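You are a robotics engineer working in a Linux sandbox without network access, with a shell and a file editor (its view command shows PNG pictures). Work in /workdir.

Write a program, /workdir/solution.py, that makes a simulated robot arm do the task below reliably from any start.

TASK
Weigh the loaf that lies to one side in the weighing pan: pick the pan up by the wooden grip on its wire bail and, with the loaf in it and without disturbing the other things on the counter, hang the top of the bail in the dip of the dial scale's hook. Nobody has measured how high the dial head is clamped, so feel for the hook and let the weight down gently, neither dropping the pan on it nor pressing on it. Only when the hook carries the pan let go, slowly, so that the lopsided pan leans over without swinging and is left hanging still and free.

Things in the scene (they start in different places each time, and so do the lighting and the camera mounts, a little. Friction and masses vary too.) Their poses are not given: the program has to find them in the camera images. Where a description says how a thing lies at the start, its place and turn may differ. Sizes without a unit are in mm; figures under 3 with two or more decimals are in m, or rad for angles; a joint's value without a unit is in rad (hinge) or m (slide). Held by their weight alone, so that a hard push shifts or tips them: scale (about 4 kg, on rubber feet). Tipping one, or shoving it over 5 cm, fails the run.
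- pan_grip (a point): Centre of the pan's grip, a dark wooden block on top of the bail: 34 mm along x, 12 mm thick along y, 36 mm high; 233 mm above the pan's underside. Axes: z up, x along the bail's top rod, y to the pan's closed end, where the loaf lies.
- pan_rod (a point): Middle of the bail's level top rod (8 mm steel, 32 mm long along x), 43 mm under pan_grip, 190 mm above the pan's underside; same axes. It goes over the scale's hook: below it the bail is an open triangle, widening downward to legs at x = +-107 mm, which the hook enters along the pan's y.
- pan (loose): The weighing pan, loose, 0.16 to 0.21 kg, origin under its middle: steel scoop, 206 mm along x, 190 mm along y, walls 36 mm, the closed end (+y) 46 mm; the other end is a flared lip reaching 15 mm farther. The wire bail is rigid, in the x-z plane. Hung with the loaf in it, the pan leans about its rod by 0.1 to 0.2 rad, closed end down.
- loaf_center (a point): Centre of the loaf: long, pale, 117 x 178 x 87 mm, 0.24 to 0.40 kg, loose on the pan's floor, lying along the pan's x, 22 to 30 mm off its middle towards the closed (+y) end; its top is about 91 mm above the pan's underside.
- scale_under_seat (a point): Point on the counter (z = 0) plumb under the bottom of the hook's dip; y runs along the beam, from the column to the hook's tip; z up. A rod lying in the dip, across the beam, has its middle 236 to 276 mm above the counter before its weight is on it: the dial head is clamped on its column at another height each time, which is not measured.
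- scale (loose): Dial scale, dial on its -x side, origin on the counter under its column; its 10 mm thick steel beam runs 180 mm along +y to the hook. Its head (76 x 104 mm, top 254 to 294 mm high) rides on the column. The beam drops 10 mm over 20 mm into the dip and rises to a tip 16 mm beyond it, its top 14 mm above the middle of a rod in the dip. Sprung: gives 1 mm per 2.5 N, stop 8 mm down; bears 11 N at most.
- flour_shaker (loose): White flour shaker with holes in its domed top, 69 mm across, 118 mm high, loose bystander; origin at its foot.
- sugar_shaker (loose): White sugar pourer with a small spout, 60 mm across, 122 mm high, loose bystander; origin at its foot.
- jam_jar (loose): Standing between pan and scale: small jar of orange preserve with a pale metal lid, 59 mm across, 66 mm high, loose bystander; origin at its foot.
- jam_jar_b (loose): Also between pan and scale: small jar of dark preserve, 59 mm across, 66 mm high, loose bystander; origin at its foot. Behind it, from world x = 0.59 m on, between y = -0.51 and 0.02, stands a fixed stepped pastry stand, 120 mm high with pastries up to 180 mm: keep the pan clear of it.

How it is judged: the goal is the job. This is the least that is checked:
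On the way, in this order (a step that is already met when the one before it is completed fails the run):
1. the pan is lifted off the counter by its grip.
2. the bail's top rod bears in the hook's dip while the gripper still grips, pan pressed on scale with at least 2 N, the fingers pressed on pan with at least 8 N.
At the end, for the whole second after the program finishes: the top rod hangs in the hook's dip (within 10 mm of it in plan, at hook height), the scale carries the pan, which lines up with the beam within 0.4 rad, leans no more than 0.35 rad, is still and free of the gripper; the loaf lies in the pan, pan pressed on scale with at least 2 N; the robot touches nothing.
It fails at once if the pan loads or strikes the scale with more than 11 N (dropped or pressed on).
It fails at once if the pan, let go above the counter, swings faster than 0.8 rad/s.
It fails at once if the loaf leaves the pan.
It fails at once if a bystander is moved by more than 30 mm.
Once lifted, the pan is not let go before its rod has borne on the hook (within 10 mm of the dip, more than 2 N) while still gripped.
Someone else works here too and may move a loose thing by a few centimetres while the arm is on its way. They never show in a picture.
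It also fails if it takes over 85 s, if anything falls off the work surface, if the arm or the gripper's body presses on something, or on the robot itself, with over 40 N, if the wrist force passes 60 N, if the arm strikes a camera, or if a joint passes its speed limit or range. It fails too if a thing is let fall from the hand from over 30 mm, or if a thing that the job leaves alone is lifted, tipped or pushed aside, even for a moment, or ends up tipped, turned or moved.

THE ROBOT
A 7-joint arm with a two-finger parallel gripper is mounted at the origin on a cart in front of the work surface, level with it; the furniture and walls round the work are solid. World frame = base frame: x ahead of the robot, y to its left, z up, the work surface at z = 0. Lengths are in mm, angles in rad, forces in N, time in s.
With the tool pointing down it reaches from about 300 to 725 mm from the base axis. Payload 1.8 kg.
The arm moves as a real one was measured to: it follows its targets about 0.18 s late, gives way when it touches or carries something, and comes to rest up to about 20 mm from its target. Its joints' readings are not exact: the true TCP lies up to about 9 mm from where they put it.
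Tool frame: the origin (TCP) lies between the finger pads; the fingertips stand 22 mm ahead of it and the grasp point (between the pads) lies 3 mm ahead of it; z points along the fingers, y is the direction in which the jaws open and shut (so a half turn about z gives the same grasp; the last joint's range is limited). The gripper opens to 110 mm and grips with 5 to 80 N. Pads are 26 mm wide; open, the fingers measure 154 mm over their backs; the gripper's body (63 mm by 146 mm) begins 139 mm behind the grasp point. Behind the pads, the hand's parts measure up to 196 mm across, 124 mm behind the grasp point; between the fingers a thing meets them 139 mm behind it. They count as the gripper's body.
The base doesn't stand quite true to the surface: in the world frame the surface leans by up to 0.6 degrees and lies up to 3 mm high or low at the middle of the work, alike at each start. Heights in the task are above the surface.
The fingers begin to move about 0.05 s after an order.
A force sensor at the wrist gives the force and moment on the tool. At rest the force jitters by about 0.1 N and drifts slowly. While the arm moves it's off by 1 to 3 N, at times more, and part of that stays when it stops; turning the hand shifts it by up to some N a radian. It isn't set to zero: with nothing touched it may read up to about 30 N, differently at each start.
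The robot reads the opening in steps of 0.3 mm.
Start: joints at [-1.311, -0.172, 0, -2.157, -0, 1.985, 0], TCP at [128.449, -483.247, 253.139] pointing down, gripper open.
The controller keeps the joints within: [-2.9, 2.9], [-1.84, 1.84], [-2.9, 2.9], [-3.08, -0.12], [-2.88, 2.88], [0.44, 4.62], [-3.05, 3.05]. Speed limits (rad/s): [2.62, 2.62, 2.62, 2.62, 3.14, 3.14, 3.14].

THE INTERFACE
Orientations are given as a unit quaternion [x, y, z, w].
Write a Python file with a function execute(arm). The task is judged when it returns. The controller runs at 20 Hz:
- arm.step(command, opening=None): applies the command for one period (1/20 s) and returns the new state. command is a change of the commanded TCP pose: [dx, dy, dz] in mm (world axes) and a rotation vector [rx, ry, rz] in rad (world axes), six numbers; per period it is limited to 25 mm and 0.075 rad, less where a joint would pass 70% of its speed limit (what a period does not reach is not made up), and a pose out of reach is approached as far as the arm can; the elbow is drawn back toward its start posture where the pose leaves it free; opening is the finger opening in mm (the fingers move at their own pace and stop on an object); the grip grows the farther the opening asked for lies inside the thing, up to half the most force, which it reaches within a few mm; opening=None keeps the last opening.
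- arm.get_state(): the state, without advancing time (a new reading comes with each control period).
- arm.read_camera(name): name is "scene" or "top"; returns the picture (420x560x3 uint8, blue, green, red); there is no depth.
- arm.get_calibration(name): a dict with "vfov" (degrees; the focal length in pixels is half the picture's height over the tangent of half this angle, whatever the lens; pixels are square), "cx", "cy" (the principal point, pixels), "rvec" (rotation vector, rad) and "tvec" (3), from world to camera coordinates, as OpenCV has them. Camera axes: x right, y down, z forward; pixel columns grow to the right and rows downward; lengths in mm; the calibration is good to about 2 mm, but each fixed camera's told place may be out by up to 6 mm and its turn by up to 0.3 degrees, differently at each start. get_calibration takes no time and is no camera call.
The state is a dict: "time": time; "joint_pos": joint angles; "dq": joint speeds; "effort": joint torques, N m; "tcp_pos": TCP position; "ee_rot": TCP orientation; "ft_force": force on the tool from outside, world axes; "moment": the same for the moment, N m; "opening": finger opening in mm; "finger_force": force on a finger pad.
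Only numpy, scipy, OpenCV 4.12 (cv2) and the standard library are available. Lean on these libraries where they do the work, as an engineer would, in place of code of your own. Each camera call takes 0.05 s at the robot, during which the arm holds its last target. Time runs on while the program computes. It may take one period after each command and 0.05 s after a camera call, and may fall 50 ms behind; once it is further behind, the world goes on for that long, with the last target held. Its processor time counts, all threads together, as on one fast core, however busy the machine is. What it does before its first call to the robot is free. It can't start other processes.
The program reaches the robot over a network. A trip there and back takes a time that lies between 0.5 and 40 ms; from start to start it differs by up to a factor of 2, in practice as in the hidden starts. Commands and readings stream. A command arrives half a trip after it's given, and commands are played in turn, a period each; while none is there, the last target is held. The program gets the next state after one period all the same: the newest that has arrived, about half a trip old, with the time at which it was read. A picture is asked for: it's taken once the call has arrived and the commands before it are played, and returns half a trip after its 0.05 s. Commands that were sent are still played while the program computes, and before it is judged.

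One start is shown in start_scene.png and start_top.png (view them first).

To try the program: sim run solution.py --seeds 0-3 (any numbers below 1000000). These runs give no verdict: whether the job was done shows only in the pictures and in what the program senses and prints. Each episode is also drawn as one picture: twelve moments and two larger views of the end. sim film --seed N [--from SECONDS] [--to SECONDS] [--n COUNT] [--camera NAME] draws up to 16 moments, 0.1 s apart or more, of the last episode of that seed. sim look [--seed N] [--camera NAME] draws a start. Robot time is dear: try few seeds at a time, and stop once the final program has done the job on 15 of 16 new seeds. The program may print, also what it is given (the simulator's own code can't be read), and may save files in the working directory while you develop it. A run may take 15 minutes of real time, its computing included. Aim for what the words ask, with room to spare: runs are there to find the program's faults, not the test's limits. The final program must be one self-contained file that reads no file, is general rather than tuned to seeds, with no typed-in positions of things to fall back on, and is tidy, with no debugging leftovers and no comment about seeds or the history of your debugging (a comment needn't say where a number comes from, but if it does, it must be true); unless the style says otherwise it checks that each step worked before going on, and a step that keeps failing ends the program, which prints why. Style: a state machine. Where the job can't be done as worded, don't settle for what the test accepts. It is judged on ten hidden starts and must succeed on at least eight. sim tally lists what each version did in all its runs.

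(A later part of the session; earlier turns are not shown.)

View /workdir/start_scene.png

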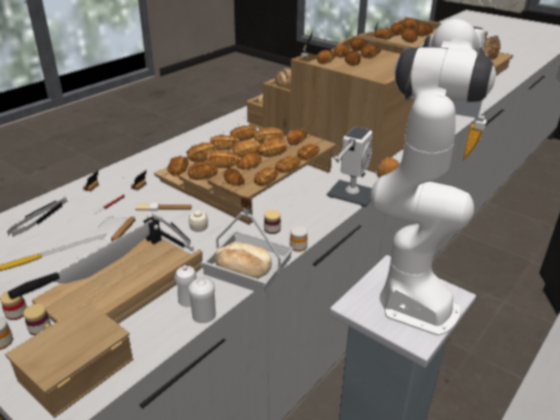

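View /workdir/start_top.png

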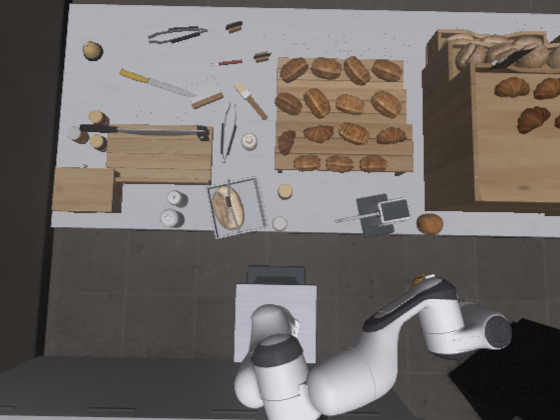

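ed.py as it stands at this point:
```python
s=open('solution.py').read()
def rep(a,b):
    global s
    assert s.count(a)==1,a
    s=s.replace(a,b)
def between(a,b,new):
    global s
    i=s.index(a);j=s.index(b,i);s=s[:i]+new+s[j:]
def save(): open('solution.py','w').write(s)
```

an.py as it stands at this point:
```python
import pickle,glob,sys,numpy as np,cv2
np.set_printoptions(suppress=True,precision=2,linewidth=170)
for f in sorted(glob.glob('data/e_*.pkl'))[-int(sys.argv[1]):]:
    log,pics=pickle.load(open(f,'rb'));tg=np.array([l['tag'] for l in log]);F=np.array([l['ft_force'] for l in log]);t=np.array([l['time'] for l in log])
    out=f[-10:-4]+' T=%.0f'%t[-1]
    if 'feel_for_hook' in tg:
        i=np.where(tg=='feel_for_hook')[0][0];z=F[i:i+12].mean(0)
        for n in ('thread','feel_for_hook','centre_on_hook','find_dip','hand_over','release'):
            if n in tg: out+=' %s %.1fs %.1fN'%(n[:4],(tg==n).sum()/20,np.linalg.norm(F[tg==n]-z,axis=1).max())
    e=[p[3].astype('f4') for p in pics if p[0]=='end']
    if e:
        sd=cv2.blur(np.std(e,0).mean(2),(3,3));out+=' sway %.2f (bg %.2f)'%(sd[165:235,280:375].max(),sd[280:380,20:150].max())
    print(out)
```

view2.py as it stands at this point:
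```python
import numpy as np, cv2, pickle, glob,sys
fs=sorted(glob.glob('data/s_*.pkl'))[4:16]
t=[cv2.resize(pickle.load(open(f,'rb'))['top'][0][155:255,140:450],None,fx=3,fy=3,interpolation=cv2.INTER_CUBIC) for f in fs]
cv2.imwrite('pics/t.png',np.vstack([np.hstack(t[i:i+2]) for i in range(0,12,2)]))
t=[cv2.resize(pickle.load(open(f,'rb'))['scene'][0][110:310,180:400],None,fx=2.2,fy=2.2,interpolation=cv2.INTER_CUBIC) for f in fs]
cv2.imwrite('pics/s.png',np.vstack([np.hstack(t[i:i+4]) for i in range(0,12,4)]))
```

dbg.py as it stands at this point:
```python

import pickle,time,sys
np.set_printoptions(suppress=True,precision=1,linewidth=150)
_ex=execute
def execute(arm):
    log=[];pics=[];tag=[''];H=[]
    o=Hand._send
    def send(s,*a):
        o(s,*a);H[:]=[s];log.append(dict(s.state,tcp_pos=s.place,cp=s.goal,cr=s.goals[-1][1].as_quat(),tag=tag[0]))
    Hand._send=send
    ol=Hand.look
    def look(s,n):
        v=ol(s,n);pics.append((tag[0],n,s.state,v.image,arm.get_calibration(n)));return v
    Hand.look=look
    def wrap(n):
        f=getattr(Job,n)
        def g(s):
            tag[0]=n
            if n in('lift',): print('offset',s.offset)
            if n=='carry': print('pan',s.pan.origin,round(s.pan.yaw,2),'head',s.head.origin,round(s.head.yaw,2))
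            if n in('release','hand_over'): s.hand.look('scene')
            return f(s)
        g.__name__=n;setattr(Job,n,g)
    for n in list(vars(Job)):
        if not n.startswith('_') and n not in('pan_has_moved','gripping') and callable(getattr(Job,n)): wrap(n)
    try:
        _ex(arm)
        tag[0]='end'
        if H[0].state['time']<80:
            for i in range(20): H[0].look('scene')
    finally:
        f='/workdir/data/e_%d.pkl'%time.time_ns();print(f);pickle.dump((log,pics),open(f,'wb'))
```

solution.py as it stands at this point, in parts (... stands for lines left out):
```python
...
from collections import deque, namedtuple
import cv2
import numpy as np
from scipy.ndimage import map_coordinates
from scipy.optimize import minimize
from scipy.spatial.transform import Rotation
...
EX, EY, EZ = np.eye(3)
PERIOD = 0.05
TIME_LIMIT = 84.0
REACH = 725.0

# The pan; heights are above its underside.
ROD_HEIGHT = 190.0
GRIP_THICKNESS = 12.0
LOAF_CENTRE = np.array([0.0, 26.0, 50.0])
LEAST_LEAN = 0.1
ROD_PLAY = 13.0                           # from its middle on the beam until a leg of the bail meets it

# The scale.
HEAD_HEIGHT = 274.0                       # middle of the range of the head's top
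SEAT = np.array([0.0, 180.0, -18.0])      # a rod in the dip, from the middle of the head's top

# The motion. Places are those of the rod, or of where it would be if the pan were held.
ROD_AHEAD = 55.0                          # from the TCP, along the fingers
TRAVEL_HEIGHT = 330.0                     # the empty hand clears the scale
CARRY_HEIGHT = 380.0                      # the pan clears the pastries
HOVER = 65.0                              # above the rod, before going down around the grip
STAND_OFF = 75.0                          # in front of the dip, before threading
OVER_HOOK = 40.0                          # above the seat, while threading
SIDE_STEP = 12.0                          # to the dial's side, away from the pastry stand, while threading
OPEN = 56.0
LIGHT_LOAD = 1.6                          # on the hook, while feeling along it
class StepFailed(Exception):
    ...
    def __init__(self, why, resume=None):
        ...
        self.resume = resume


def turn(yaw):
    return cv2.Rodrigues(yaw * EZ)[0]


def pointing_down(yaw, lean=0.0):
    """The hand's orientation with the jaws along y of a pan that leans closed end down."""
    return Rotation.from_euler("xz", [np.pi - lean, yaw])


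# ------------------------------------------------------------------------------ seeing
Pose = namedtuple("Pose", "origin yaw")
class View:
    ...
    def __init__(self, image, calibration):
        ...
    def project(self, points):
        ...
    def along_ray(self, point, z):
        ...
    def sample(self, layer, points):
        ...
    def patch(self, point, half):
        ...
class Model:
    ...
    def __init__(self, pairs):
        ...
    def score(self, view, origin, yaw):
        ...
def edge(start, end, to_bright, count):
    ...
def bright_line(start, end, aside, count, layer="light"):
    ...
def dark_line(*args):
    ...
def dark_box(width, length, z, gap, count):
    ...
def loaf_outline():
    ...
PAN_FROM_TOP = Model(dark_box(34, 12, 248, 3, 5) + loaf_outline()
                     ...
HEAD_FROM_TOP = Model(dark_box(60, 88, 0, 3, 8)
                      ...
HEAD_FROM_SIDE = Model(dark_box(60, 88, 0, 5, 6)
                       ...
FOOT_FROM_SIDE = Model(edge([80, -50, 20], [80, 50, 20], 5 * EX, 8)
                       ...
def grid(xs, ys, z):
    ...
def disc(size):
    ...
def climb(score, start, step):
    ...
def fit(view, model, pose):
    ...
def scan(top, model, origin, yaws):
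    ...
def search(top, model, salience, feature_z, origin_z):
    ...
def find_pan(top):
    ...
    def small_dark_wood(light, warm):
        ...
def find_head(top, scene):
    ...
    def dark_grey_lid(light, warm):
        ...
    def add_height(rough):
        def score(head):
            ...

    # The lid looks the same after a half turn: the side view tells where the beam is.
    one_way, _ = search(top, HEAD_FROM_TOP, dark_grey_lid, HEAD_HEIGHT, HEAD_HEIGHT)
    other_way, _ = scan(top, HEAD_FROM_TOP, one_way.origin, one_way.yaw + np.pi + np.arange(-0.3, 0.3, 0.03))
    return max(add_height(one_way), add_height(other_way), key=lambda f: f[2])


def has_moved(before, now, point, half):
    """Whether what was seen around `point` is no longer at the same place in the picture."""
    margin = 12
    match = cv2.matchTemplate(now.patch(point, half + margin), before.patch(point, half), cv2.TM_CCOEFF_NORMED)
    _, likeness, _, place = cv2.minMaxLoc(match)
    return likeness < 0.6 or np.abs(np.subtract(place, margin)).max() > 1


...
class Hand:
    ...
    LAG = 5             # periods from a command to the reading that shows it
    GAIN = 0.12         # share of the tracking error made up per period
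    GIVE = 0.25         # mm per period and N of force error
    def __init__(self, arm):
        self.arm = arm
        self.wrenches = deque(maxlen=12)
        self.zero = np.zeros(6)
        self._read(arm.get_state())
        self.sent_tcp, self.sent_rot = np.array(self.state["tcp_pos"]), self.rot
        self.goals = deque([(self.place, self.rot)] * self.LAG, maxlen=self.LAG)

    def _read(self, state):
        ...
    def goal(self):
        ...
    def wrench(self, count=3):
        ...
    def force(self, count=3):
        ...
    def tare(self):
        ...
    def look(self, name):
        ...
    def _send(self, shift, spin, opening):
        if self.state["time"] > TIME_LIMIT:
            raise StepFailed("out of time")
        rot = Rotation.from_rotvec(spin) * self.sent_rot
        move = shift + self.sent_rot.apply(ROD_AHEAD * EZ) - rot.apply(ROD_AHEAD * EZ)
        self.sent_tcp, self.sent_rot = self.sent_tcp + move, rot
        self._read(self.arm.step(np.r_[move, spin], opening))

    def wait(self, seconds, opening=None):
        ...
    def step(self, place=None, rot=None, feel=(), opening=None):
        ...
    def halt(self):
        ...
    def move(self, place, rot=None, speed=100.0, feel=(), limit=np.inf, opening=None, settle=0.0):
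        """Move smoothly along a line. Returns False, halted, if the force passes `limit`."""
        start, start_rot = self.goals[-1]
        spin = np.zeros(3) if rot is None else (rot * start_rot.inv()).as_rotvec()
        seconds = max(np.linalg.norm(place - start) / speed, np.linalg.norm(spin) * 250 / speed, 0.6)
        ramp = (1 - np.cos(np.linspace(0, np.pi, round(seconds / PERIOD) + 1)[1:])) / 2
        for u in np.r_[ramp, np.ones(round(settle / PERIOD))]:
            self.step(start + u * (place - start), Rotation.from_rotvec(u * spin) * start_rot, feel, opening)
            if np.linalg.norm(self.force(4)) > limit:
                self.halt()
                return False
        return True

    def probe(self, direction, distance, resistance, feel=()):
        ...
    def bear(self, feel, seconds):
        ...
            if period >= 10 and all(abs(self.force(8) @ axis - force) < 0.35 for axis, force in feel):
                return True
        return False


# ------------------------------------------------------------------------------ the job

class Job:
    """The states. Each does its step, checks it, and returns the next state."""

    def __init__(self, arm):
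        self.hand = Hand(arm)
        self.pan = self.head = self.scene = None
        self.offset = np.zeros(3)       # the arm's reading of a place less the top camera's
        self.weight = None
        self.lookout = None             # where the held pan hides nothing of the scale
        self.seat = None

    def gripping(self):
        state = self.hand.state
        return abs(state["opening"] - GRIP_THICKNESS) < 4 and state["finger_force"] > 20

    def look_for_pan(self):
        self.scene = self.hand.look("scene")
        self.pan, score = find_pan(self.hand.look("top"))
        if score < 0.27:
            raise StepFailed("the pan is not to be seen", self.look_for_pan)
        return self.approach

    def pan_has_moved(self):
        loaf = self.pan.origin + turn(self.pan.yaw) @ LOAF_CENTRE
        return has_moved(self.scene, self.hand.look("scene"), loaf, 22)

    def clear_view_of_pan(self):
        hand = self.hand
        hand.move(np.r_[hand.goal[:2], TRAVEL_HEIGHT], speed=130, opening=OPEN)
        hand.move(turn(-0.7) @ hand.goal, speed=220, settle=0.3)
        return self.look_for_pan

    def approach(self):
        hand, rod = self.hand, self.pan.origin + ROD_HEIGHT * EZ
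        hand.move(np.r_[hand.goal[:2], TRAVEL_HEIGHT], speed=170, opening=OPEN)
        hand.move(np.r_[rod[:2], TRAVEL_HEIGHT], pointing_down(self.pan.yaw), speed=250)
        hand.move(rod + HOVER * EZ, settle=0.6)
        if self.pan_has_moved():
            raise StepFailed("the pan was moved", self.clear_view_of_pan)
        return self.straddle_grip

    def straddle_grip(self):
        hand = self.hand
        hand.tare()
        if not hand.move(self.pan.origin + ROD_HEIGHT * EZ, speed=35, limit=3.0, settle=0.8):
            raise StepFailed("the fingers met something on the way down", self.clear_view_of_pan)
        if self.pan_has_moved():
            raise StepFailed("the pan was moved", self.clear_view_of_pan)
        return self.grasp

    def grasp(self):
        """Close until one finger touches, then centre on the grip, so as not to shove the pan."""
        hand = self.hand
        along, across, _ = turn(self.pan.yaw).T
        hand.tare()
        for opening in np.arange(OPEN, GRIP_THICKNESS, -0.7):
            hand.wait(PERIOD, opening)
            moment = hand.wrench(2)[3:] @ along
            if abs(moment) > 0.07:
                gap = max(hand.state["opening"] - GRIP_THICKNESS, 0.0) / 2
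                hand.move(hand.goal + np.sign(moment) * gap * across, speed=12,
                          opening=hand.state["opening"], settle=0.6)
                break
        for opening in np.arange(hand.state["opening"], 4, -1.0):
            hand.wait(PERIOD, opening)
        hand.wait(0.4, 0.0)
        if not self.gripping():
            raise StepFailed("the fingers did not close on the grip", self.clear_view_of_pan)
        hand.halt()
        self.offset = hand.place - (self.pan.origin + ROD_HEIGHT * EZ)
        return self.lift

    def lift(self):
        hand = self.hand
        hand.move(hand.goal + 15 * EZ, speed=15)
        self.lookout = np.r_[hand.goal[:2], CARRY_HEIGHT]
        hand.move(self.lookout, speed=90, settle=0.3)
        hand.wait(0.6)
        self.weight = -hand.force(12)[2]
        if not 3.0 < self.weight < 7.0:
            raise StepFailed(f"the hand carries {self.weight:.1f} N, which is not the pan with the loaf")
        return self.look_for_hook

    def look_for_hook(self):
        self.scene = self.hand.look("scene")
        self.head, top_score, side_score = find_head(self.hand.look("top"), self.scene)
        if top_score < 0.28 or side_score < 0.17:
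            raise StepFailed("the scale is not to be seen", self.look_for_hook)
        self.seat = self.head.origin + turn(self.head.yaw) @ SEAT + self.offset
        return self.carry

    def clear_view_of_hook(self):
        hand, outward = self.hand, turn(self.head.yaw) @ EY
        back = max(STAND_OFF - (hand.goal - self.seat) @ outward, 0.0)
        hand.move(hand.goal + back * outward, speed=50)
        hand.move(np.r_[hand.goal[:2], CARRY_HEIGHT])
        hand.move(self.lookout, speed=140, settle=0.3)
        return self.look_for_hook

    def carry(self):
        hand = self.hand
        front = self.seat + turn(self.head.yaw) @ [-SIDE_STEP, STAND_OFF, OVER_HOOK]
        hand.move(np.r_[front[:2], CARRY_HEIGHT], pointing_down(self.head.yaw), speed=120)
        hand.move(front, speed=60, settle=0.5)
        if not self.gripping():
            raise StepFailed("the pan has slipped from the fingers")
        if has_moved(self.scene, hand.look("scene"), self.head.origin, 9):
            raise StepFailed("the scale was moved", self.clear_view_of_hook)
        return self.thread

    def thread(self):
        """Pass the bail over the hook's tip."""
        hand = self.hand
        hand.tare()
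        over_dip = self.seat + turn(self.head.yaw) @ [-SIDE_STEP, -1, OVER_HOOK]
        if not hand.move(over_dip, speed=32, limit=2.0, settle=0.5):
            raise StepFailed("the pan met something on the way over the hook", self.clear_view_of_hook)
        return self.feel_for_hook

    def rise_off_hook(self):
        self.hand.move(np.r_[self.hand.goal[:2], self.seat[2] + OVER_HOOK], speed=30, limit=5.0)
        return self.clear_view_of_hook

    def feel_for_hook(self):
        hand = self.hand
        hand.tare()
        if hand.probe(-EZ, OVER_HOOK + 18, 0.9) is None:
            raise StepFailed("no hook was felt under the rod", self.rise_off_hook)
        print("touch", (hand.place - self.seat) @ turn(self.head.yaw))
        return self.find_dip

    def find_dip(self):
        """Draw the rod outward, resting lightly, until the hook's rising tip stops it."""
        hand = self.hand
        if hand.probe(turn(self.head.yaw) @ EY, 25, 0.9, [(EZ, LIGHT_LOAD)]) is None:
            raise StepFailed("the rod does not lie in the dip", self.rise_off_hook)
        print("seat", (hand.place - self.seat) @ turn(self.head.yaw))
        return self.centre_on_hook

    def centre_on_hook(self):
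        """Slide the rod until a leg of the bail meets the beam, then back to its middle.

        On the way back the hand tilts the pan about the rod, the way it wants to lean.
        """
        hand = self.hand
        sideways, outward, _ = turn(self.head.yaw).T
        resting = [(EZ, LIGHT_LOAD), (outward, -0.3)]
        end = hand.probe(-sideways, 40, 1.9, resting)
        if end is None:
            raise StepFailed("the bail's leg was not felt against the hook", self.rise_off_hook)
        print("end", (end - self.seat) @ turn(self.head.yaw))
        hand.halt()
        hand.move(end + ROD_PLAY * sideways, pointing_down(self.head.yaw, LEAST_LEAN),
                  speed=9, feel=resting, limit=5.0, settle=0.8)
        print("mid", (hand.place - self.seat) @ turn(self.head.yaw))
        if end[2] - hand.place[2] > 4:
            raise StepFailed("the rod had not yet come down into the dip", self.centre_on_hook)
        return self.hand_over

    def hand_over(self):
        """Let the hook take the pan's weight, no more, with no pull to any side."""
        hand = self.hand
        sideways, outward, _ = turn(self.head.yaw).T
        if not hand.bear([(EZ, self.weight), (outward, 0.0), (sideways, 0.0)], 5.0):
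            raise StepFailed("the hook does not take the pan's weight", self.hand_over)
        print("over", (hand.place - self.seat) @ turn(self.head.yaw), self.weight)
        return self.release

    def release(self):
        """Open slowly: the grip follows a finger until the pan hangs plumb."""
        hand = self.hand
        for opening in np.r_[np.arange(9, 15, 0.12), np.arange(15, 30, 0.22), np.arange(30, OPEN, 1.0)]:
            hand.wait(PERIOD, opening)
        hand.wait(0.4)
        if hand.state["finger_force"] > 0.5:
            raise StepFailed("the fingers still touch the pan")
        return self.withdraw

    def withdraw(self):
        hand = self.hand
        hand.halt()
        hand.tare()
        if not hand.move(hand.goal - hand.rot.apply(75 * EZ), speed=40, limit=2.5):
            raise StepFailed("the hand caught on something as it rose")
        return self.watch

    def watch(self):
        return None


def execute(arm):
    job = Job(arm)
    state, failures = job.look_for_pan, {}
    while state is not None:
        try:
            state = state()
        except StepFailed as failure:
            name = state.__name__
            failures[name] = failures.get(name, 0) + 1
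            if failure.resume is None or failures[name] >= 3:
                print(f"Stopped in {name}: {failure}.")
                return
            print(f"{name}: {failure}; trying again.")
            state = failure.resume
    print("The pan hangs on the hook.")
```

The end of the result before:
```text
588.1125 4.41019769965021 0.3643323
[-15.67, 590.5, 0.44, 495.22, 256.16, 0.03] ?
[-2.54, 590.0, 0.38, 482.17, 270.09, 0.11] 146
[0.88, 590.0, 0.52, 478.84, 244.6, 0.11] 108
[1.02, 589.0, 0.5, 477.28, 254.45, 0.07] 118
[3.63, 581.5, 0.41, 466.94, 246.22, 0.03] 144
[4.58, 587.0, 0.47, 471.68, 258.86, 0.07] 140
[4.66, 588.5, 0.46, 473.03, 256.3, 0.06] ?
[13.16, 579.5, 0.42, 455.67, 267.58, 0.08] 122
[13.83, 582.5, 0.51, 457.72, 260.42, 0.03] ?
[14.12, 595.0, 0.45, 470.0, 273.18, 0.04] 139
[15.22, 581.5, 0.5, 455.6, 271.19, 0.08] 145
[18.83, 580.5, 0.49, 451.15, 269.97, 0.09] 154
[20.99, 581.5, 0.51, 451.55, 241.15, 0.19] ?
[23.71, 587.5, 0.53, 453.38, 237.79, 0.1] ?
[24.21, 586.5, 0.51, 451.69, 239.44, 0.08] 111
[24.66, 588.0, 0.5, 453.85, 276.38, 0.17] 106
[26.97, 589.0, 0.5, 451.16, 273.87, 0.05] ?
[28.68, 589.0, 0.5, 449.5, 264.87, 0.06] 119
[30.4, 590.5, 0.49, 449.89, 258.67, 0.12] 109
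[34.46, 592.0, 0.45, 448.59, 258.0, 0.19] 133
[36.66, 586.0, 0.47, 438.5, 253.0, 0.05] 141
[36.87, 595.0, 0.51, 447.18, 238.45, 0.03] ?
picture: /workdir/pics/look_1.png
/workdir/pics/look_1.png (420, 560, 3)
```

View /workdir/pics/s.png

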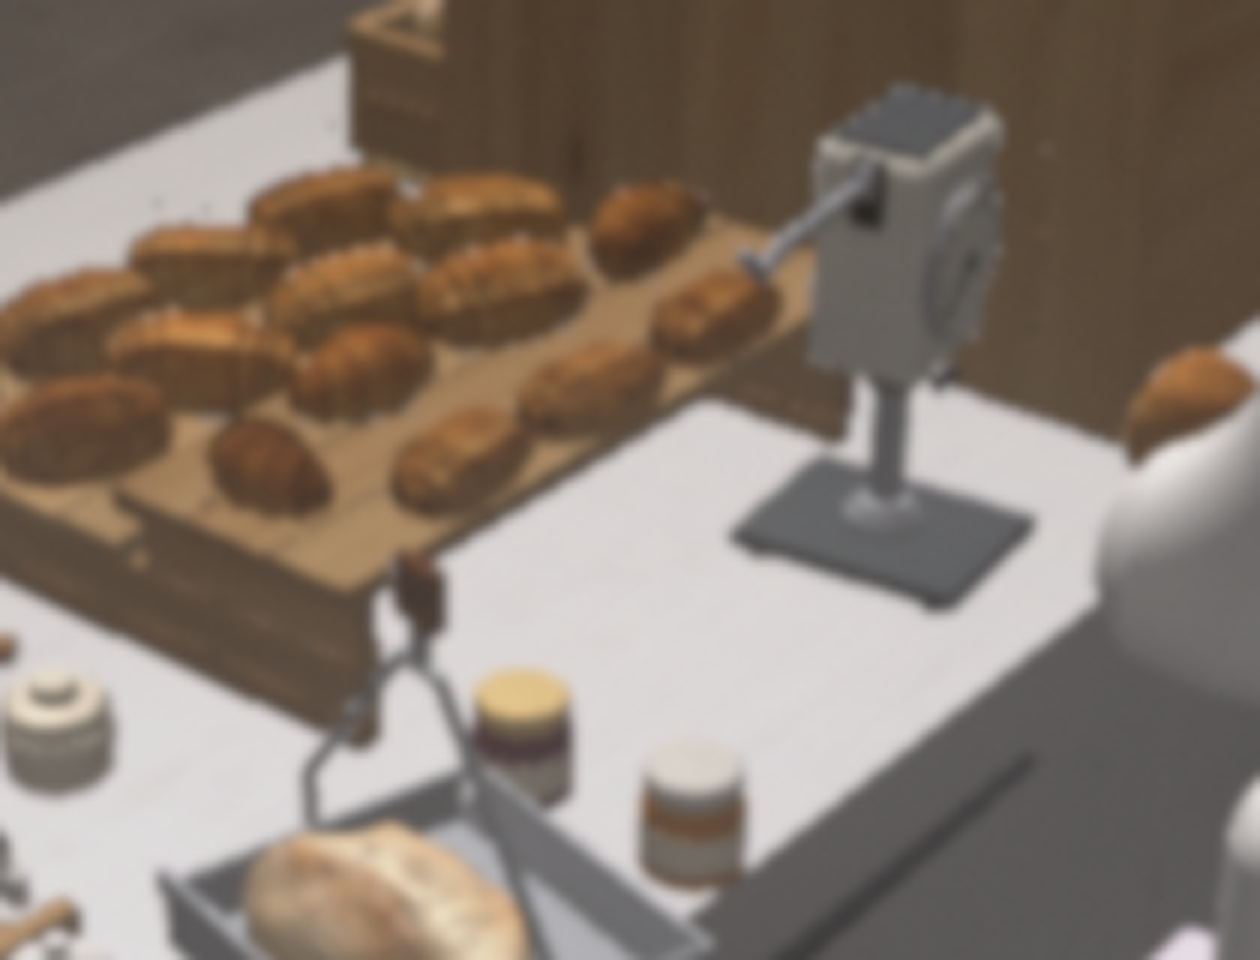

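```bash
cd /workdir; cat > sw.py <<'E'
from solution import *
import pickle,glob,sys
np.set_printoptions(suppress=True,precision=2,linewidth=190)
D=[]
for f in sorted(glob.glob('data/e_*.pkl'))[-int(sys.argv[1]):]:
    log,pics=pickle.load(open(f,'rb'));e=[View(p[3],p[4]) for p in pics if p[0]=='end']
    sc=[p[3] for p in pics if p[1]=='scene' and p[0] in('look_for_pan','approach','carry')]
    D.append(np.hstack([cv2.absdiff(sc[0],s)[110:330,150:400] for s in (sc[1],sc[-1])])*3)
    if not e: continue
    c=[l for l in log if l['tag']=='release'][-1]['tcp_pos']+[0,0,-140]
    g=[cv2.cvtColor(v.patch(c,22),cv2.COLOR_BGR2GRAY).astype('f4') for v in e]
    w=np.array([cv2.findTransformECC(g[0],x,np.eye(2,3,dtype='f4'),cv2.MOTION_TRANSLATION,(3,30,1e-6),None,3)[1][:,2] for x in g])*3.2
    print(f[-10:-4],'range mm',np.ptp(w,axis=0),w[::2,0],w[::2,1])
D+=[D[0]*0]*3
cv2.imwrite('pics/t.png',np.vstack([np.hstack(D[i:i+4]) for i in range(0,len(D)-3,4)]))
E
python3 sw.py 10
```

View /workdir/pics/t.png

```text
Traceback (most recent call last):
  File "/workdir/sw.py", line 10, in <module>
    c=[l for l in log if l['tag']=='release'][-1]['tcp_pos']+[0,0,-140]
      ~~~~~~~~~~~~~~~~~~~~~~~~~~~~~~~~~~~~~~~^^^^
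IndexError: list index out of range
```

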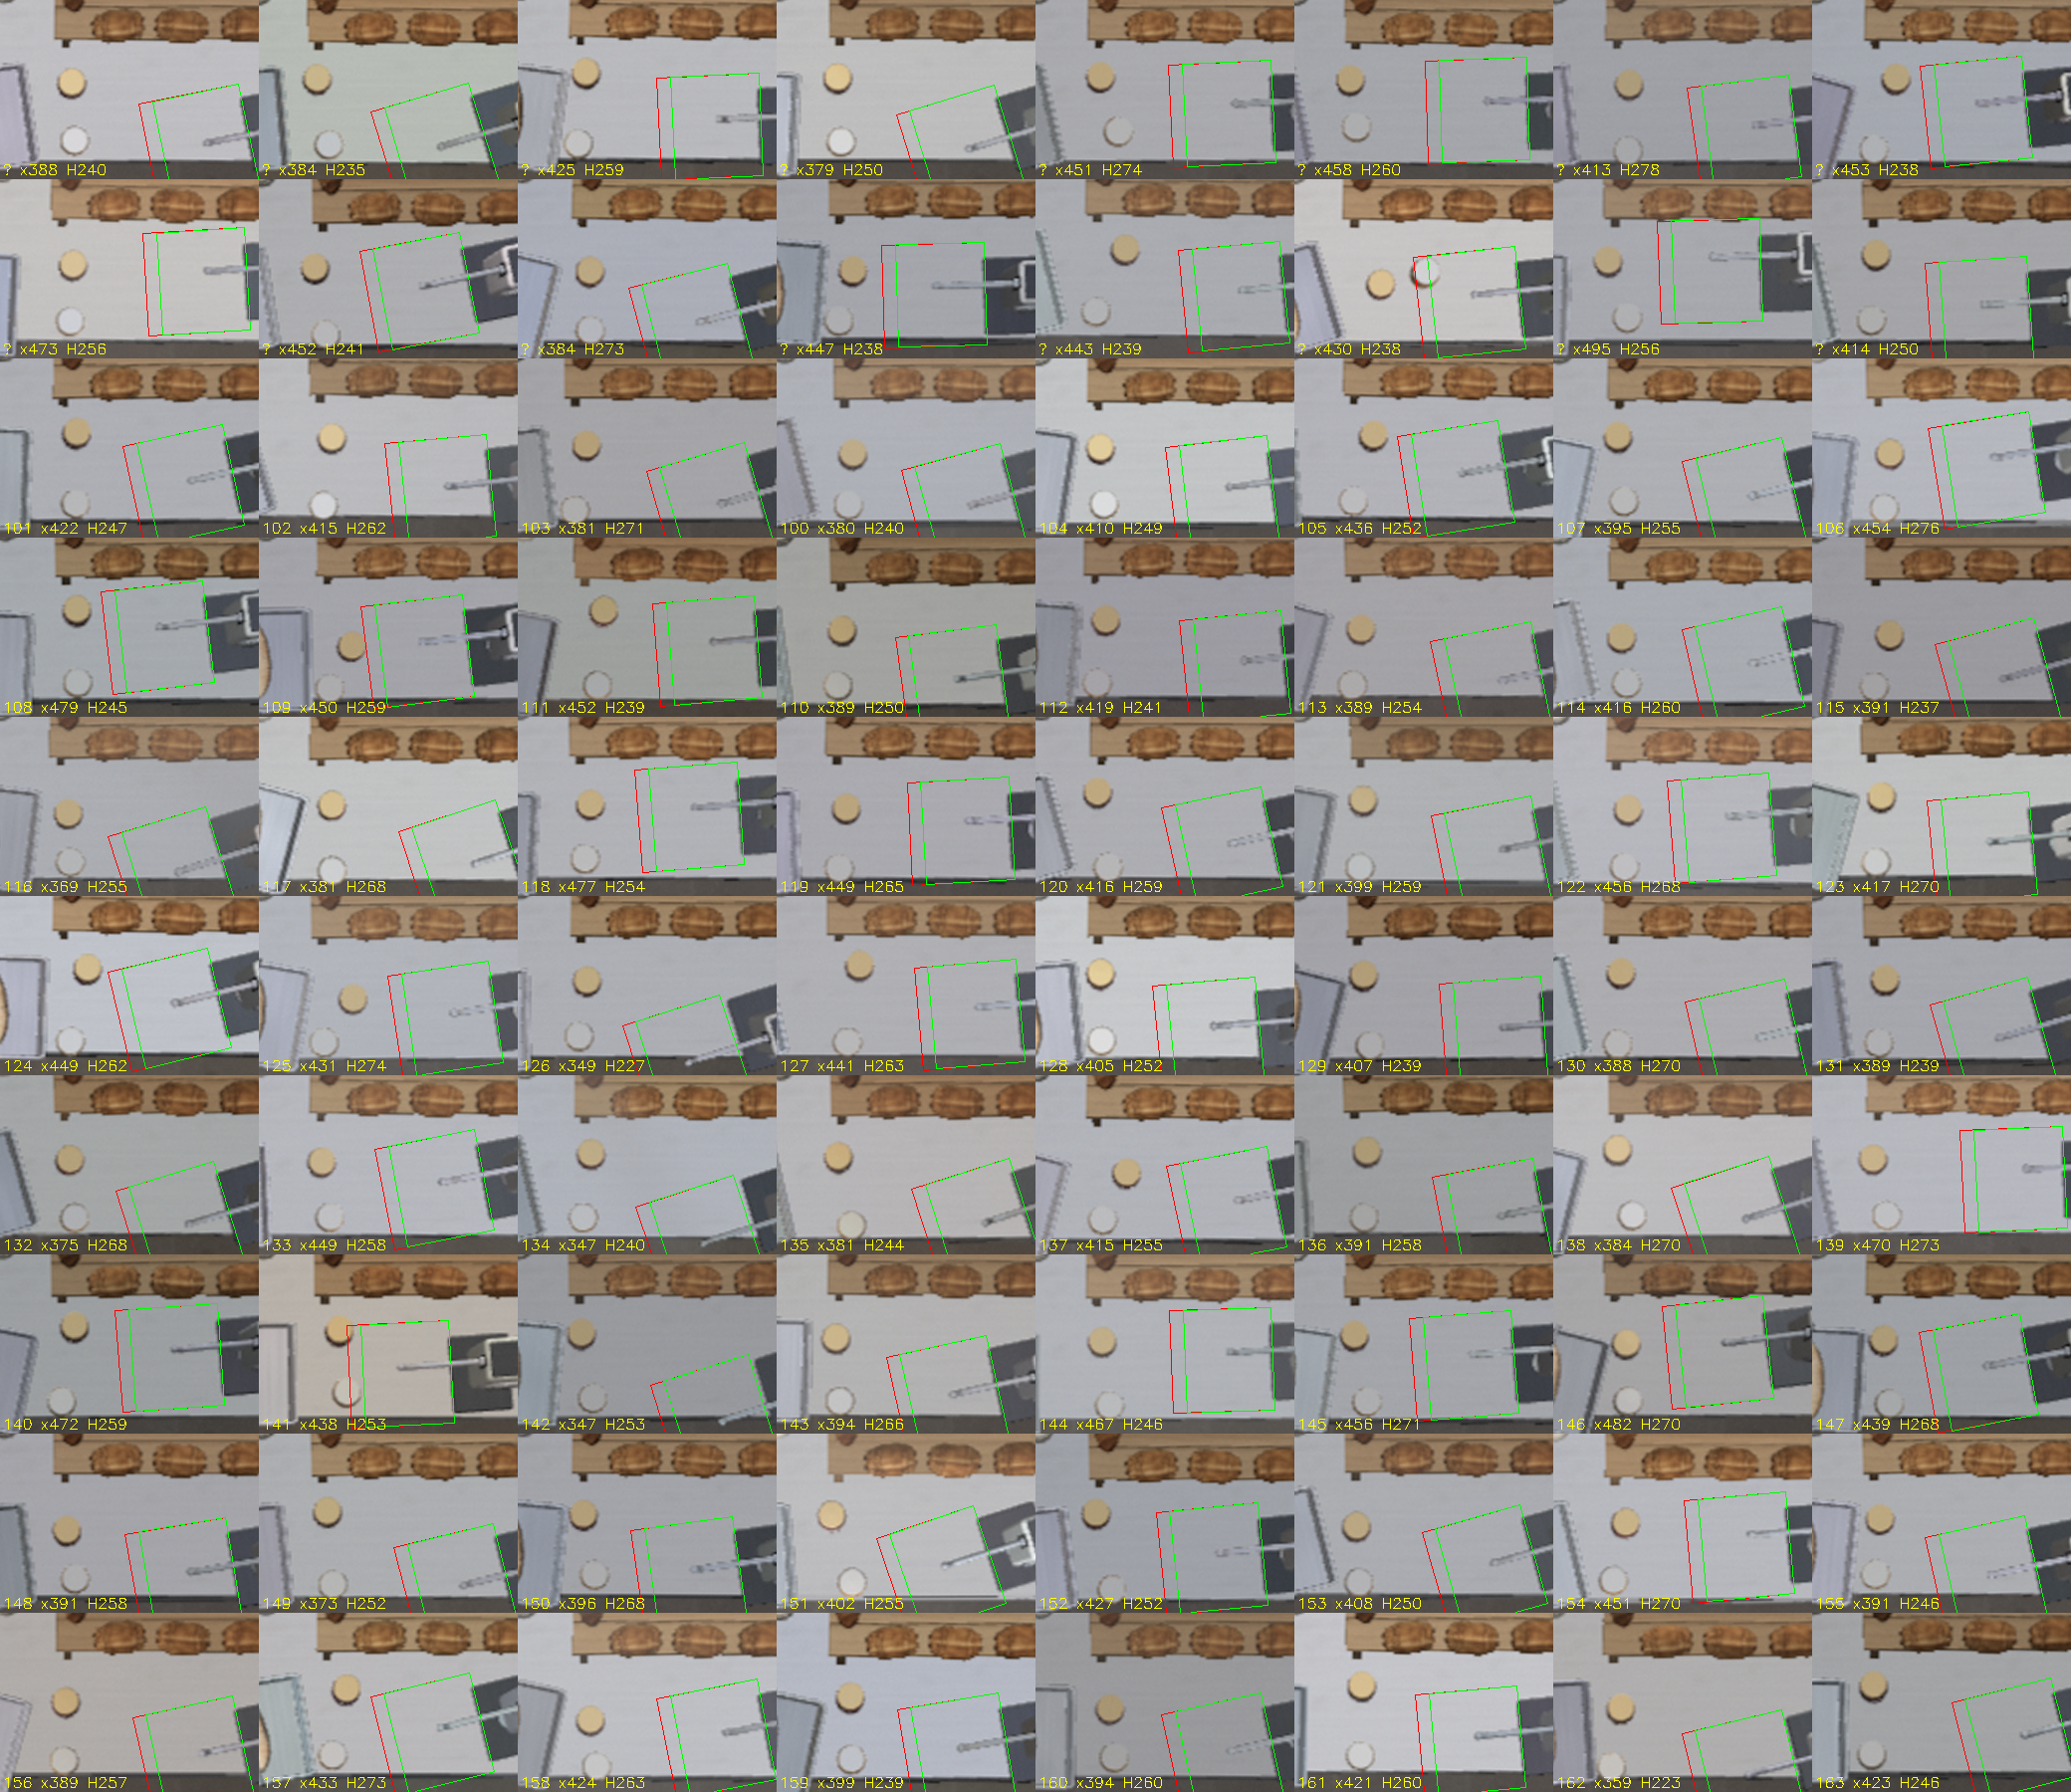

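```bash
cd /workdir; sed -i "s/    if not e: continue/    if not e or not any(l['tag']=='release' for l in log): continue/" sw.py; python3 sw.py 10
```

View /workdir/pics/t.png

```text
686647 range mm [0.05 0.03] [ 0.   -0.02  0.01  0.    0.01  0.01  0.01  0.01  0.01  0.03] [ 0.    0.02  0.01 -0.01 -0.01  0.01  0.    0.    0.01  0.  ]
016888 range mm [0.05 0.03] [ 0.   -0.03 -0.05 -0.02 -0.02 -0.02 -0.02 -0.01 -0.04 -0.03] [-0.   -0.01 -0.01 -0.01 -0.   -0.02 -0.01  0.   -0.02 -0.01]
341886 range mm [0.03 0.02] [ 0.    0.02  0.01  0.01 -0.01  0.03  0.01  0.02 -0.    0.01] [-0.    0.   -0.   -0.   -0.01  0.   -0.01 -0.01  0.   -0.01]
019076 range mm [0.05 0.03] [-0.    0.02 -0.01  0.03 -0.02 -0.   -0.01 -0.02  0.   -0.  ] [-0.    0.01  0.02 -0.    0.01  0.    0.02  0.01  0.01  0.01]
693005 range mm [0.05 0.04] [-0.   -0.01 -0.02 -0.    0.01  0.02  0.01  0.02  0.02  0.02] [ 0.   -0.01  0.   -0.01 -0.   -0.02 -0.02 -0.02 -0.01 -0.02]
539926 range mm [0.05 0.02] [ 0.    0.04  0.03  0.02  0.02  0.    0.01 -0.   -0.01  0.01] [ 0.    0.01  0.02 -0.    0.    0.01  0.01  0.01  0.01  0.01]
988402 range mm [0.05 0.02] [-0.   -0.    0.01 -0.    0.01 -0.01 -0.01 -0.03 -0.   -0.  ] [ 0.   -0.01  0.01 -0.02 -0.   -0.   -0.   -0.01  0.    0.01]
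809033 range mm [0.03 0.02] [ 0.   -0.    0.   -0.    0.    0.01  0.   -0.01  0.01  0.01] [ 0.    0.    0.01  0.    0.01 -0.01 -0.    0.    0.01  0.  ]
```

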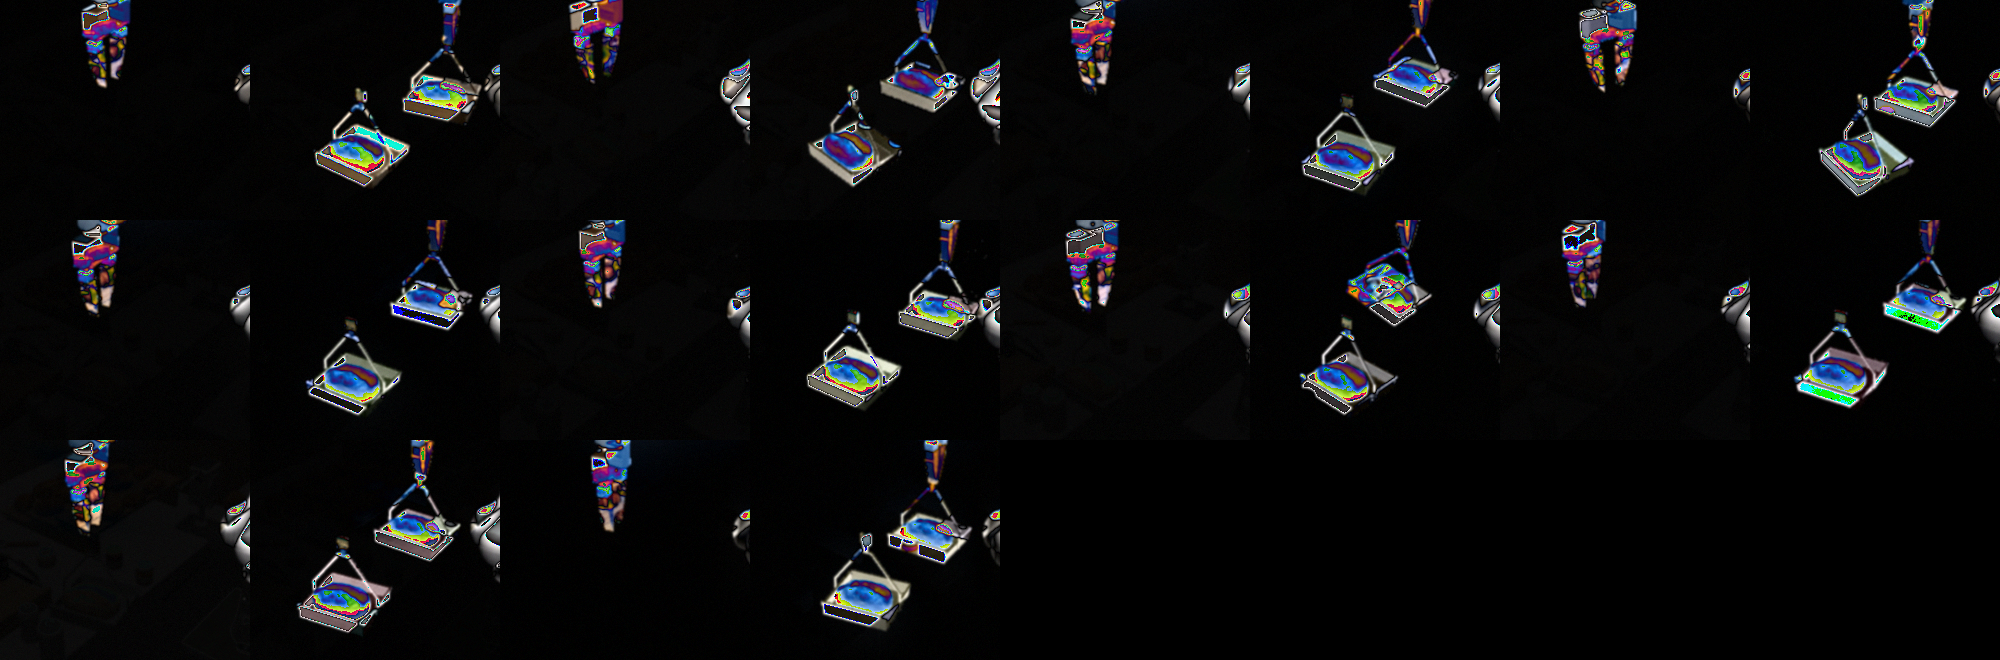

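```bash
cd /workdir; python3 - <<'E'
import ed
from ed import rep,between
between('def pointing_down','# ----','''def pointing_down(yaw, roll=0.0, lean=0.0):
    """The hand's orientation for a pan that is rolled +x side down and leans closed end down."""
    return Rotation.from_euler("xyz", [np.pi - lean, roll, yaw])


''')
rep('''GRIP_THICKNESS = 12.0
''','''GRIP_THICKNESS = 12.0
HALF_WIDTH = 111.0                        # over the bail's legs
''')
rep('''
# The motion.''','''
# The fixed pastry stand: the ends of its front edge.
STAND_EDGE = np.array([[590.0, -510.0, 120.0], [590.0, 20.0, 120.0]])
STAND_MARGIN = 20.0                       # kept free while the pan is moved

# The motion.''')
between('def has_moved','# -----','''def find_stand(top):
    """The x at which the top camera sees the stand's wooden front edge."""
    line = np.linspace(*STAND_EDGE, 60)
    shifts = np.arange(-20, 20, 0.5)
    scores = Model([("warm", line + 3 * EX, line - 3 * EX)]).score(top, np.outer(shifts, EX), 0.0)
    return STAND_EDGE[0, 0] + shifts[scores.argmax()]


def drift(before, now, point, half):
    """How many pixels what was seen around `point` has shifted; infinite if it is not found again."""
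    margin, zoom = 12, 4
    field, template = (cv2.resize(patch, None, fx=zoom, fy=zoom, interpolation=cv2.INTER_CUBIC)
                       for patch in (now.patch(point, half + margin), before.patch(point, half)))
    _, likeness, _, place = cv2.minMaxLoc(cv2.matchTemplate(field, template, cv2.TM_CCOEFF_NORMED))
    return np.linalg.norm(np.divide(place, zoom) - margin) if likeness > 0.6 else np.inf


''')
rep('''        self.sent_tcp, self.sent_rot = np.array(self.state["tcp_pos"]), self.rot
''','''        self.sent_rot = self.rot
''')
rep('self.sent_tcp, self.sent_rot = self.sent_tcp + move, rot','self.sent_rot = rot')
rep('''halted, if the force passes `limit`."""''','''halted, if the force across `feel` passes `limit`."""''')
rep('''            if np.linalg.norm(self.force(4)) > limit:
''','''            force = self.force(4)
            if np.linalg.norm(force - sum((force @ axis) * axis for axis, _ in feel)) > limit:
''')
between('class Job:','def execute','''class Job:
    """The states. Each does its step, checks it, and returns the next state."""

    def __init__(self, arm):
        self.hand = Hand(arm)
        self.pan = self.head = None                 # poses by the top camera
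        self.pan_scene = self.head_scene = None     # scene pictures from when they were found
        self.offset = np.zeros(3)                   # the arm's reading of a place less the camera's
        self.weight = None
        self.lookout = None                         # where the held pan hides nothing of the scale
        self.seat = None                            # the rod's place in the dip
        self.yaw = self.roll = None                 # how the pan is brought to the hook

    def gripping(self):
        state = self.hand.state
        return abs(state["opening"] - GRIP_THICKNESS) < 4 and state["finger_force"] > 20

    def check_pan_in_place(self):
        loaf = self.pan.origin + turn(self.pan.yaw) @ LOAF_CENTRE
        if drift(self.pan_scene, self.hand.look("scene"), loaf, 22) > 1.2:
            raise StepFailed("the pan was moved", self.clear_view_of_pan)

    def check_rod_height(self, tolerance):
        if self.hand.place[2] - self.seat[2] > tolerance:
            raise StepFailed("the pan rests on something higher than the hook's dip", self.rise_off_hook)

    def resting(self):
        """The forces with which the rod lies lightly in the dip, against the hook's tip."""
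        return [(EZ, LIGHT_LOAD), (turn(self.yaw) @ EY, -0.3)]

    def look_for_pan(self):
        self.pan_scene = self.hand.look("scene")
        self.pan, score = find_pan(self.hand.look("top"))
        if score < 0.26:
            raise StepFailed("the pan is not to be seen", self.look_for_pan)
        return self.approach

    def approach(self):
        hand, rod = self.hand, self.pan.origin + ROD_HEIGHT * EZ
        hand.move(np.r_[hand.goal[:2], TRAVEL_HEIGHT], speed=170, opening=OPEN)
        hand.move(np.r_[rod[:2], TRAVEL_HEIGHT], pointing_down(self.pan.yaw), speed=250)
        hand.move(rod + HOVER * EZ, settle=0.6)
        if np.linalg.norm(hand.place - hand.goal) > 10:
            raise StepFailed("the hand did not arrive over the pan", self.approach)
        return self.look_for_hook

    def look_for_hook(self):
        """Done before the grasp, to know that the pan can hang there, and again before carrying it."""
        self.head_scene, top = self.hand.look("scene"), self.hand.look("top")
        self.head, top_score, side_score = find_head(top, self.head_scene)
        if top_score < 0.27 or side_score < 0.18:
            raise StepFailed("the scale is not to be seen", self.look_for_hook)
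        seat = self.head.origin + turn(self.head.yaw) @ SEAT
        self.seat = seat + self.offset

        # Near the pastry stand the pan is kept parallel to it, and its bottom is swung away from it.
        room = find_stand(top) - seat[0] - HALF_WIDTH
        if room < -4:
            raise StepFailed(f"hung on this hook, the pan would reach {-room:.0f} mm into the pastry stand")
        most_yaw = max(room - STAND_MARGIN, 0.0) / 110
        self.yaw = np.clip(self.head.yaw, -most_yaw, most_yaw)
        self.roll = max(STAND_MARGIN - room, 0.0) / 130
        return self.carry if self.gripping() else self.straddle_grip

    def straddle_grip(self):
        hand = self.hand
        hand.tare()
        self.check_pan_in_place()
        if not hand.move(self.pan.origin + ROD_HEIGHT * EZ, speed=35, limit=3.0, settle=0.8):
            raise StepFailed("the fingers met something on the way down", self.clear_view_of_pan)
        self.check_pan_in_place()
        return self.grasp

    def grasp(self):
        """Close until one finger touches, then centre on the grip, so as not to shove the pan."""
        hand = self.hand
        along, across, _ = turn(self.pan.yaw).T
        hand.tare()
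        for opening in np.arange(OPEN, GRIP_THICKNESS, -0.7):
            hand.wait(PERIOD, opening)
            moment = hand.wrench(2)[3:] @ along
            if abs(moment) > 0.07:
                gap = max(hand.state["opening"] - GRIP_THICKNESS, 0.0) / 2
                hand.move(hand.goal + np.sign(moment) * gap * across, speed=12,
                          opening=hand.state["opening"], settle=0.6)
                break
        for opening in np.arange(hand.state["opening"], 4, -1.0):
            hand.wait(PERIOD, opening)
        hand.wait(0.4, 0.0)
        if not self.gripping():
            hand.wait(0.8, OPEN)
            raise StepFailed("the fingers did not close on the grip", self.clear_view_of_pan)
        hand.halt()
        self.offset = hand.place - (self.pan.origin + ROD_HEIGHT * EZ)
        return self.lift

    def lift(self):
        hand = self.hand
        hand.move(hand.goal + 15 * EZ, speed=15)
        self.lookout = np.r_[hand.goal[:2], CARRY_HEIGHT]
        hand.move(self.lookout, speed=90, settle=0.3)
        hand.wait(0.6)
        self.weight = -hand.force(12)[2]
        if not (self.gripping() and 3.0 < self.weight < 7.0):
            raise StepFailed(f"the hand carries {self.weight:.1f} N, which is not the pan with the loaf")
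        return self.look_for_hook

    def carry(self):
        hand = self.hand
        front = self.seat + turn(self.head.yaw) @ [-SIDE_STEP, STAND_OFF, OVER_HOOK]
        hand.tare()
        if not (hand.move(np.r_[front[:2], CARRY_HEIGHT], pointing_down(self.yaw, self.roll),
                          speed=120, limit=5.0, settle=0.3)
                and hand.move(front, speed=50, limit=5.0, settle=0.5)):
            raise StepFailed("the pan met something on the way to the scale", self.clear_view_of_hook)
        if not self.gripping():
            raise StepFailed("the pan has slipped from the fingers")
        return self.thread

    def thread(self):
        """Pass the bail over the hook's tip."""
        hand = self.hand
        hand.tare()
        if drift(self.head_scene, hand.look("scene"), self.head.origin, 9) > 1.2:
            raise StepFailed("the scale was moved", self.clear_view_of_hook)
        over_dip = self.seat + turn(self.head.yaw) @ [-SIDE_STEP, -1, OVER_HOOK]
        if not hand.move(over_dip, speed=32, limit=2.2, settle=0.5):
            raise StepFailed("the pan met something on the way over the hook", self.clear_view_of_hook)
        return self.feel_for_hook

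    def feel_for_hook(self):
        self.hand.tare()
        if self.hand.probe(-EZ, OVER_HOOK + 18, 0.9) is None:
            raise StepFailed("no hook was felt under the rod", self.rise_off_hook)
        self.check_rod_height(17)
        return self.find_dip

    def find_dip(self):
        """Draw the rod outward, resting lightly, until the hook's rising tip stops it."""
        if self.hand.probe(turn(self.yaw) @ EY, 25, 0.9, [(EZ, LIGHT_LOAD)]) is None:
            raise StepFailed("the rod does not lie in the dip", self.rise_off_hook)
        return self.centre_on_hook

    def centre_on_hook(self):
        """Slide the rod until a leg of the bail meets the beam, then back to its middle.

        On the way back the hand tilts the pan about the rod, the way it wants to lean.
        """
        hand = self.hand
        end = hand.probe(-turn(self.yaw) @ EX, 40, 1.9, self.resting())
        if end is None:
            raise StepFailed("the bail's leg was not felt against the hook", self.rise_off_hook)
        leaning = pointing_down(self.yaw, self.roll, LEAST_LEAN)
        middle = end + leaning.apply(ROD_PLAY * EX)
        hand.halt()
        if not hand.move(middle, leaning, speed=9, feel=self.resting(), limit=4.0, settle=0.8):
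            raise StepFailed("the rod does not slide to its middle", self.rise_off_hook)
        if middle[2] - hand.place[2] > 4:
            raise StepFailed("the rod had not yet come down into the dip", self.centre_on_hook)
        self.check_rod_height(13)
        return self.level_rod if self.roll > 0 else self.hand_over

    def level_rod(self):
        """Undo the roll that kept the pan away from the pastry stand."""
        hand = self.hand
        hand.move(hand.goal, pointing_down(self.yaw, 0.0, LEAST_LEAN),
                  speed=12, feel=self.resting(), limit=1.8, settle=0.4)
        if abs(hand.rot.apply(EX)[2]) > 0.04:
            raise StepFailed("the pan meets the pastry stand and cannot hang free")
        return self.hand_over

    def hand_over(self):
        """Let the hook take the pan's weight, no more, with no pull to any side."""
        if not self.hand.bear([(EZ, self.weight), (EX, 0.0), (EY, 0.0)], 5.0):
            raise StepFailed("the hook does not take the pan's weight", self.hand_over)
        return self.release

    def release(self):
        """Open slowly: the grip follows a finger until the pan hangs plumb."""
        hand = self.hand
        for opening in np.r_[np.arange(9, 15, 0.12), np.arange(15, 30, 0.22), np.arange(30, OPEN, 1.0)]:
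            hand.wait(PERIOD, opening)
        hand.wait(0.4)
        if hand.state["finger_force"] > 0.3:
            raise StepFailed("the pan still leans on a finger")
        return self.withdraw

    def withdraw(self):
        hand = self.hand
        hand.halt()
        hand.tare()
        self.pan_scene = hand.look("scene")
        if not hand.move(hand.goal - hand.rot.apply(75 * EZ), speed=40, limit=3.0):
            raise StepFailed("the hand caught on something as it rose")
        return self.watch

    def watch(self):
        """See that the pan stayed where it was let go, and that it hangs still."""
        hand = self.hand
        loaf = self.seat - self.offset + turn(self.yaw) @ LOAF_CENTRE - ROD_HEIGHT * EZ
        first = hand.look("scene")
        if drift(self.pan_scene, first, loaf, 22) > 4:
            raise StepFailed("the pan did not stay where it was let go")
        for _ in range(4):
            hand.wait(0.2)
            if drift(first, hand.look("scene"), loaf, 22) > 0.4:
                hand.wait(2.0)
                raise StepFailed("the pan is swinging", self.watch)
        return None

    # Ways back, after a step has failed.

    def clear_view_of_pan(self):
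        hand = self.hand
        hand.move(np.r_[hand.goal[:2], TRAVEL_HEIGHT], speed=130, opening=OPEN)
        hand.move(turn(-0.7) @ hand.goal, speed=220, settle=0.3)
        return self.look_for_pan

    def rise_off_hook(self):
        hand = self.hand
        if not hand.move(np.r_[hand.goal[:2], self.seat[2] + OVER_HOOK], pointing_down(self.yaw, self.roll),
                         speed=30, limit=6.0, settle=0.3):
            raise StepFailed("the pan is caught on the hook")
        return self.clear_view_of_hook

    def clear_view_of_hook(self):
        hand, outward = self.hand, turn(self.head.yaw) @ EY
        back = max(STAND_OFF - (hand.goal - self.seat) @ outward, 0.0)
        hand.move(hand.goal + back * outward, speed=50)
        hand.move(np.r_[hand.goal[:2], CARRY_HEIGHT])
        hand.move(self.lookout, speed=140, settle=0.3)
        return self.look_for_hook


''')
ed.save()
E
python3 - <<'E'
s=open('/workdir/dbg.py').read()
a=s.index("            if n in('lift',)");b=s.index("            return f(s)")
s=s[:a]+'''            if n=='carry': print('off',s.offset,'pan',s.pan.origin[:2],round(s.pan.yaw,2),'seat',s.seat,'yaw %.2f/%.2f roll %.2f W %.1f'%(s.head.yaw,s.yaw,s.roll,s.weight))
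            if n in('find_dip','level_rod','hand_over','release'): print(' ',n,(s.hand.place-s.seat)@turn(s.yaw),'roll %.3f'%-s.hand.rot.apply(EX)[2],end='')
            if n=='release':print()
            if n in('release','hand_over'): s.hand.look('scene')
'''+s[b:]
s=s.replace("('pan_has_moved','gripping')","('check_pan_in_place','check_rod_height','gripping','resting')").replace("for i in range(20): H[0].look('scene')","H[0].look('top')\n            for i in range(10): H[0].look('scene')")
open('/workdir/dbg.py','w').write(s)
E
sed -i "s/'find_dip',/'find_dip','level_rod',/; s/if p\[0\]=='end'\]/if p[0]=='end' and p[1]=='scene']/" an.py;  sed -i "s/if p\[0\]=='end'\]/if p[0]=='end' and p[1]=='scene']/" sw.py
cat solution.py dbg.py > d.py; sim run d.py --seeds 144,146,141,162 | grep -v -e drawn -e peaks -e printed; python3 an.py 4
```

```text
seed 144: ran (58.27 s, 0.78 s of it while the program computed)
    off [ 0.9 -4.9 -0.9] pan [421.8 225.3] 0.01 seat [ 467.9 -252.4  245.5] yaw 0.03/0.00 roll 0.12 W 4.5
      find_dip [-12.1  -2.9  11.2] roll 0.120  level_rod [-12.2  -7.7   6.8] roll 0.124  hand_over [-14.5  -7.3   4.9] roll 0.000  release [-14.6  -7.2   3.5] roll -0.005
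    The pan hangs on the hook.
    /workdir/data/e_1799219414990120505.pkl
seed 146: ran (59.76 s, 0.78 s of it while the program computed)
    off [-0.2 -6.5 -1.4] pan [431.4 136.9] -0.24 seat [ 481.8 -209.7  268.7] yaw 0.11/0.00 roll 0.17 W 4.7
      find_dip [-11.6  -4.3   6.5] roll 0.169  level_rod [-13.   -5.8   6.4] roll 0.172  hand_over [-15.6  -5.3   5.1] roll 0.004  release [-19.3  -5.3   3.3] roll -0.005
    The pan hangs on the hook.
    /workdir/data/e_1799219432334802265.pkl
seed 141: ran (54.52 s, 0.92 s of it while the program computed)
    off [-0.4  0.7 -0.6] pan [441.6 157.3] 0.02 seat [ 438.  -156.4  252.4] yaw 0.05/0.05 roll 0.00 W 5.0
      find_dip [-11.8  -2.4   7.3] roll -0.004  hand_over [-10.4  -0.7  12.4] roll 0.001  release [-8.9 -1.9 12. ] roll -0.004
    The pan hangs on the hook.
    /workdir/data/e_1799219418170034851.pkl
seed 162: ran (57.53 s, 0.75 s of it while the program computed)
    off [  1.8 -10.2  -1.1] pan [438.2 152. ] 0.07 seat [ 360.8 -265.3  222.2] yaw 0.23/0.23 roll 0.00 W 5.1
      find_dip [-12.3  -0.1   2.9] roll -0.001  hand_over [-12.2   0.5   2.8] roll 0.000  release [-12.1   0.6   0.9] roll -0.003
    The pan hangs on the hook.
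    /workdir/data/e_1799219443643842527.pkl
4 run
120505 T=56 thre 3.5s 1.7N feel 4.5s 1.5N cent 5.7s 3.0N find 0.1s 1.7N leve 3.0s 2.0N hand 1.3s 4.5N rele 7.7s 4.7N sway 0.50 (bg 0.79)
034851 T=52 thre 3.5s 1.4N feel 4.8s 1.5N cent 6.0s 5.0N find 0.1s 1.7N hand 1.5s 4.9N rele 7.7s 5.2N sway 0.53 (bg 0.87)
802265 T=57 thre 3.5s 1.0N feel 4.8s 1.6N cent 5.8s 2.9N find 0.1s 1.8N leve 3.8s 3.0N hand 3.5s 5.1N rele 7.7s 5.6N sway 0.48 (bg 0.57)
842527 T=55 thre 3.5s 1.3N feel 5.2s 1.4N cent 6.0s 3.3N find 0.9s 2.2N hand 1.9s 5.3N rele 7.7s 5.4N sway 0.75 (bg 0.56)
```

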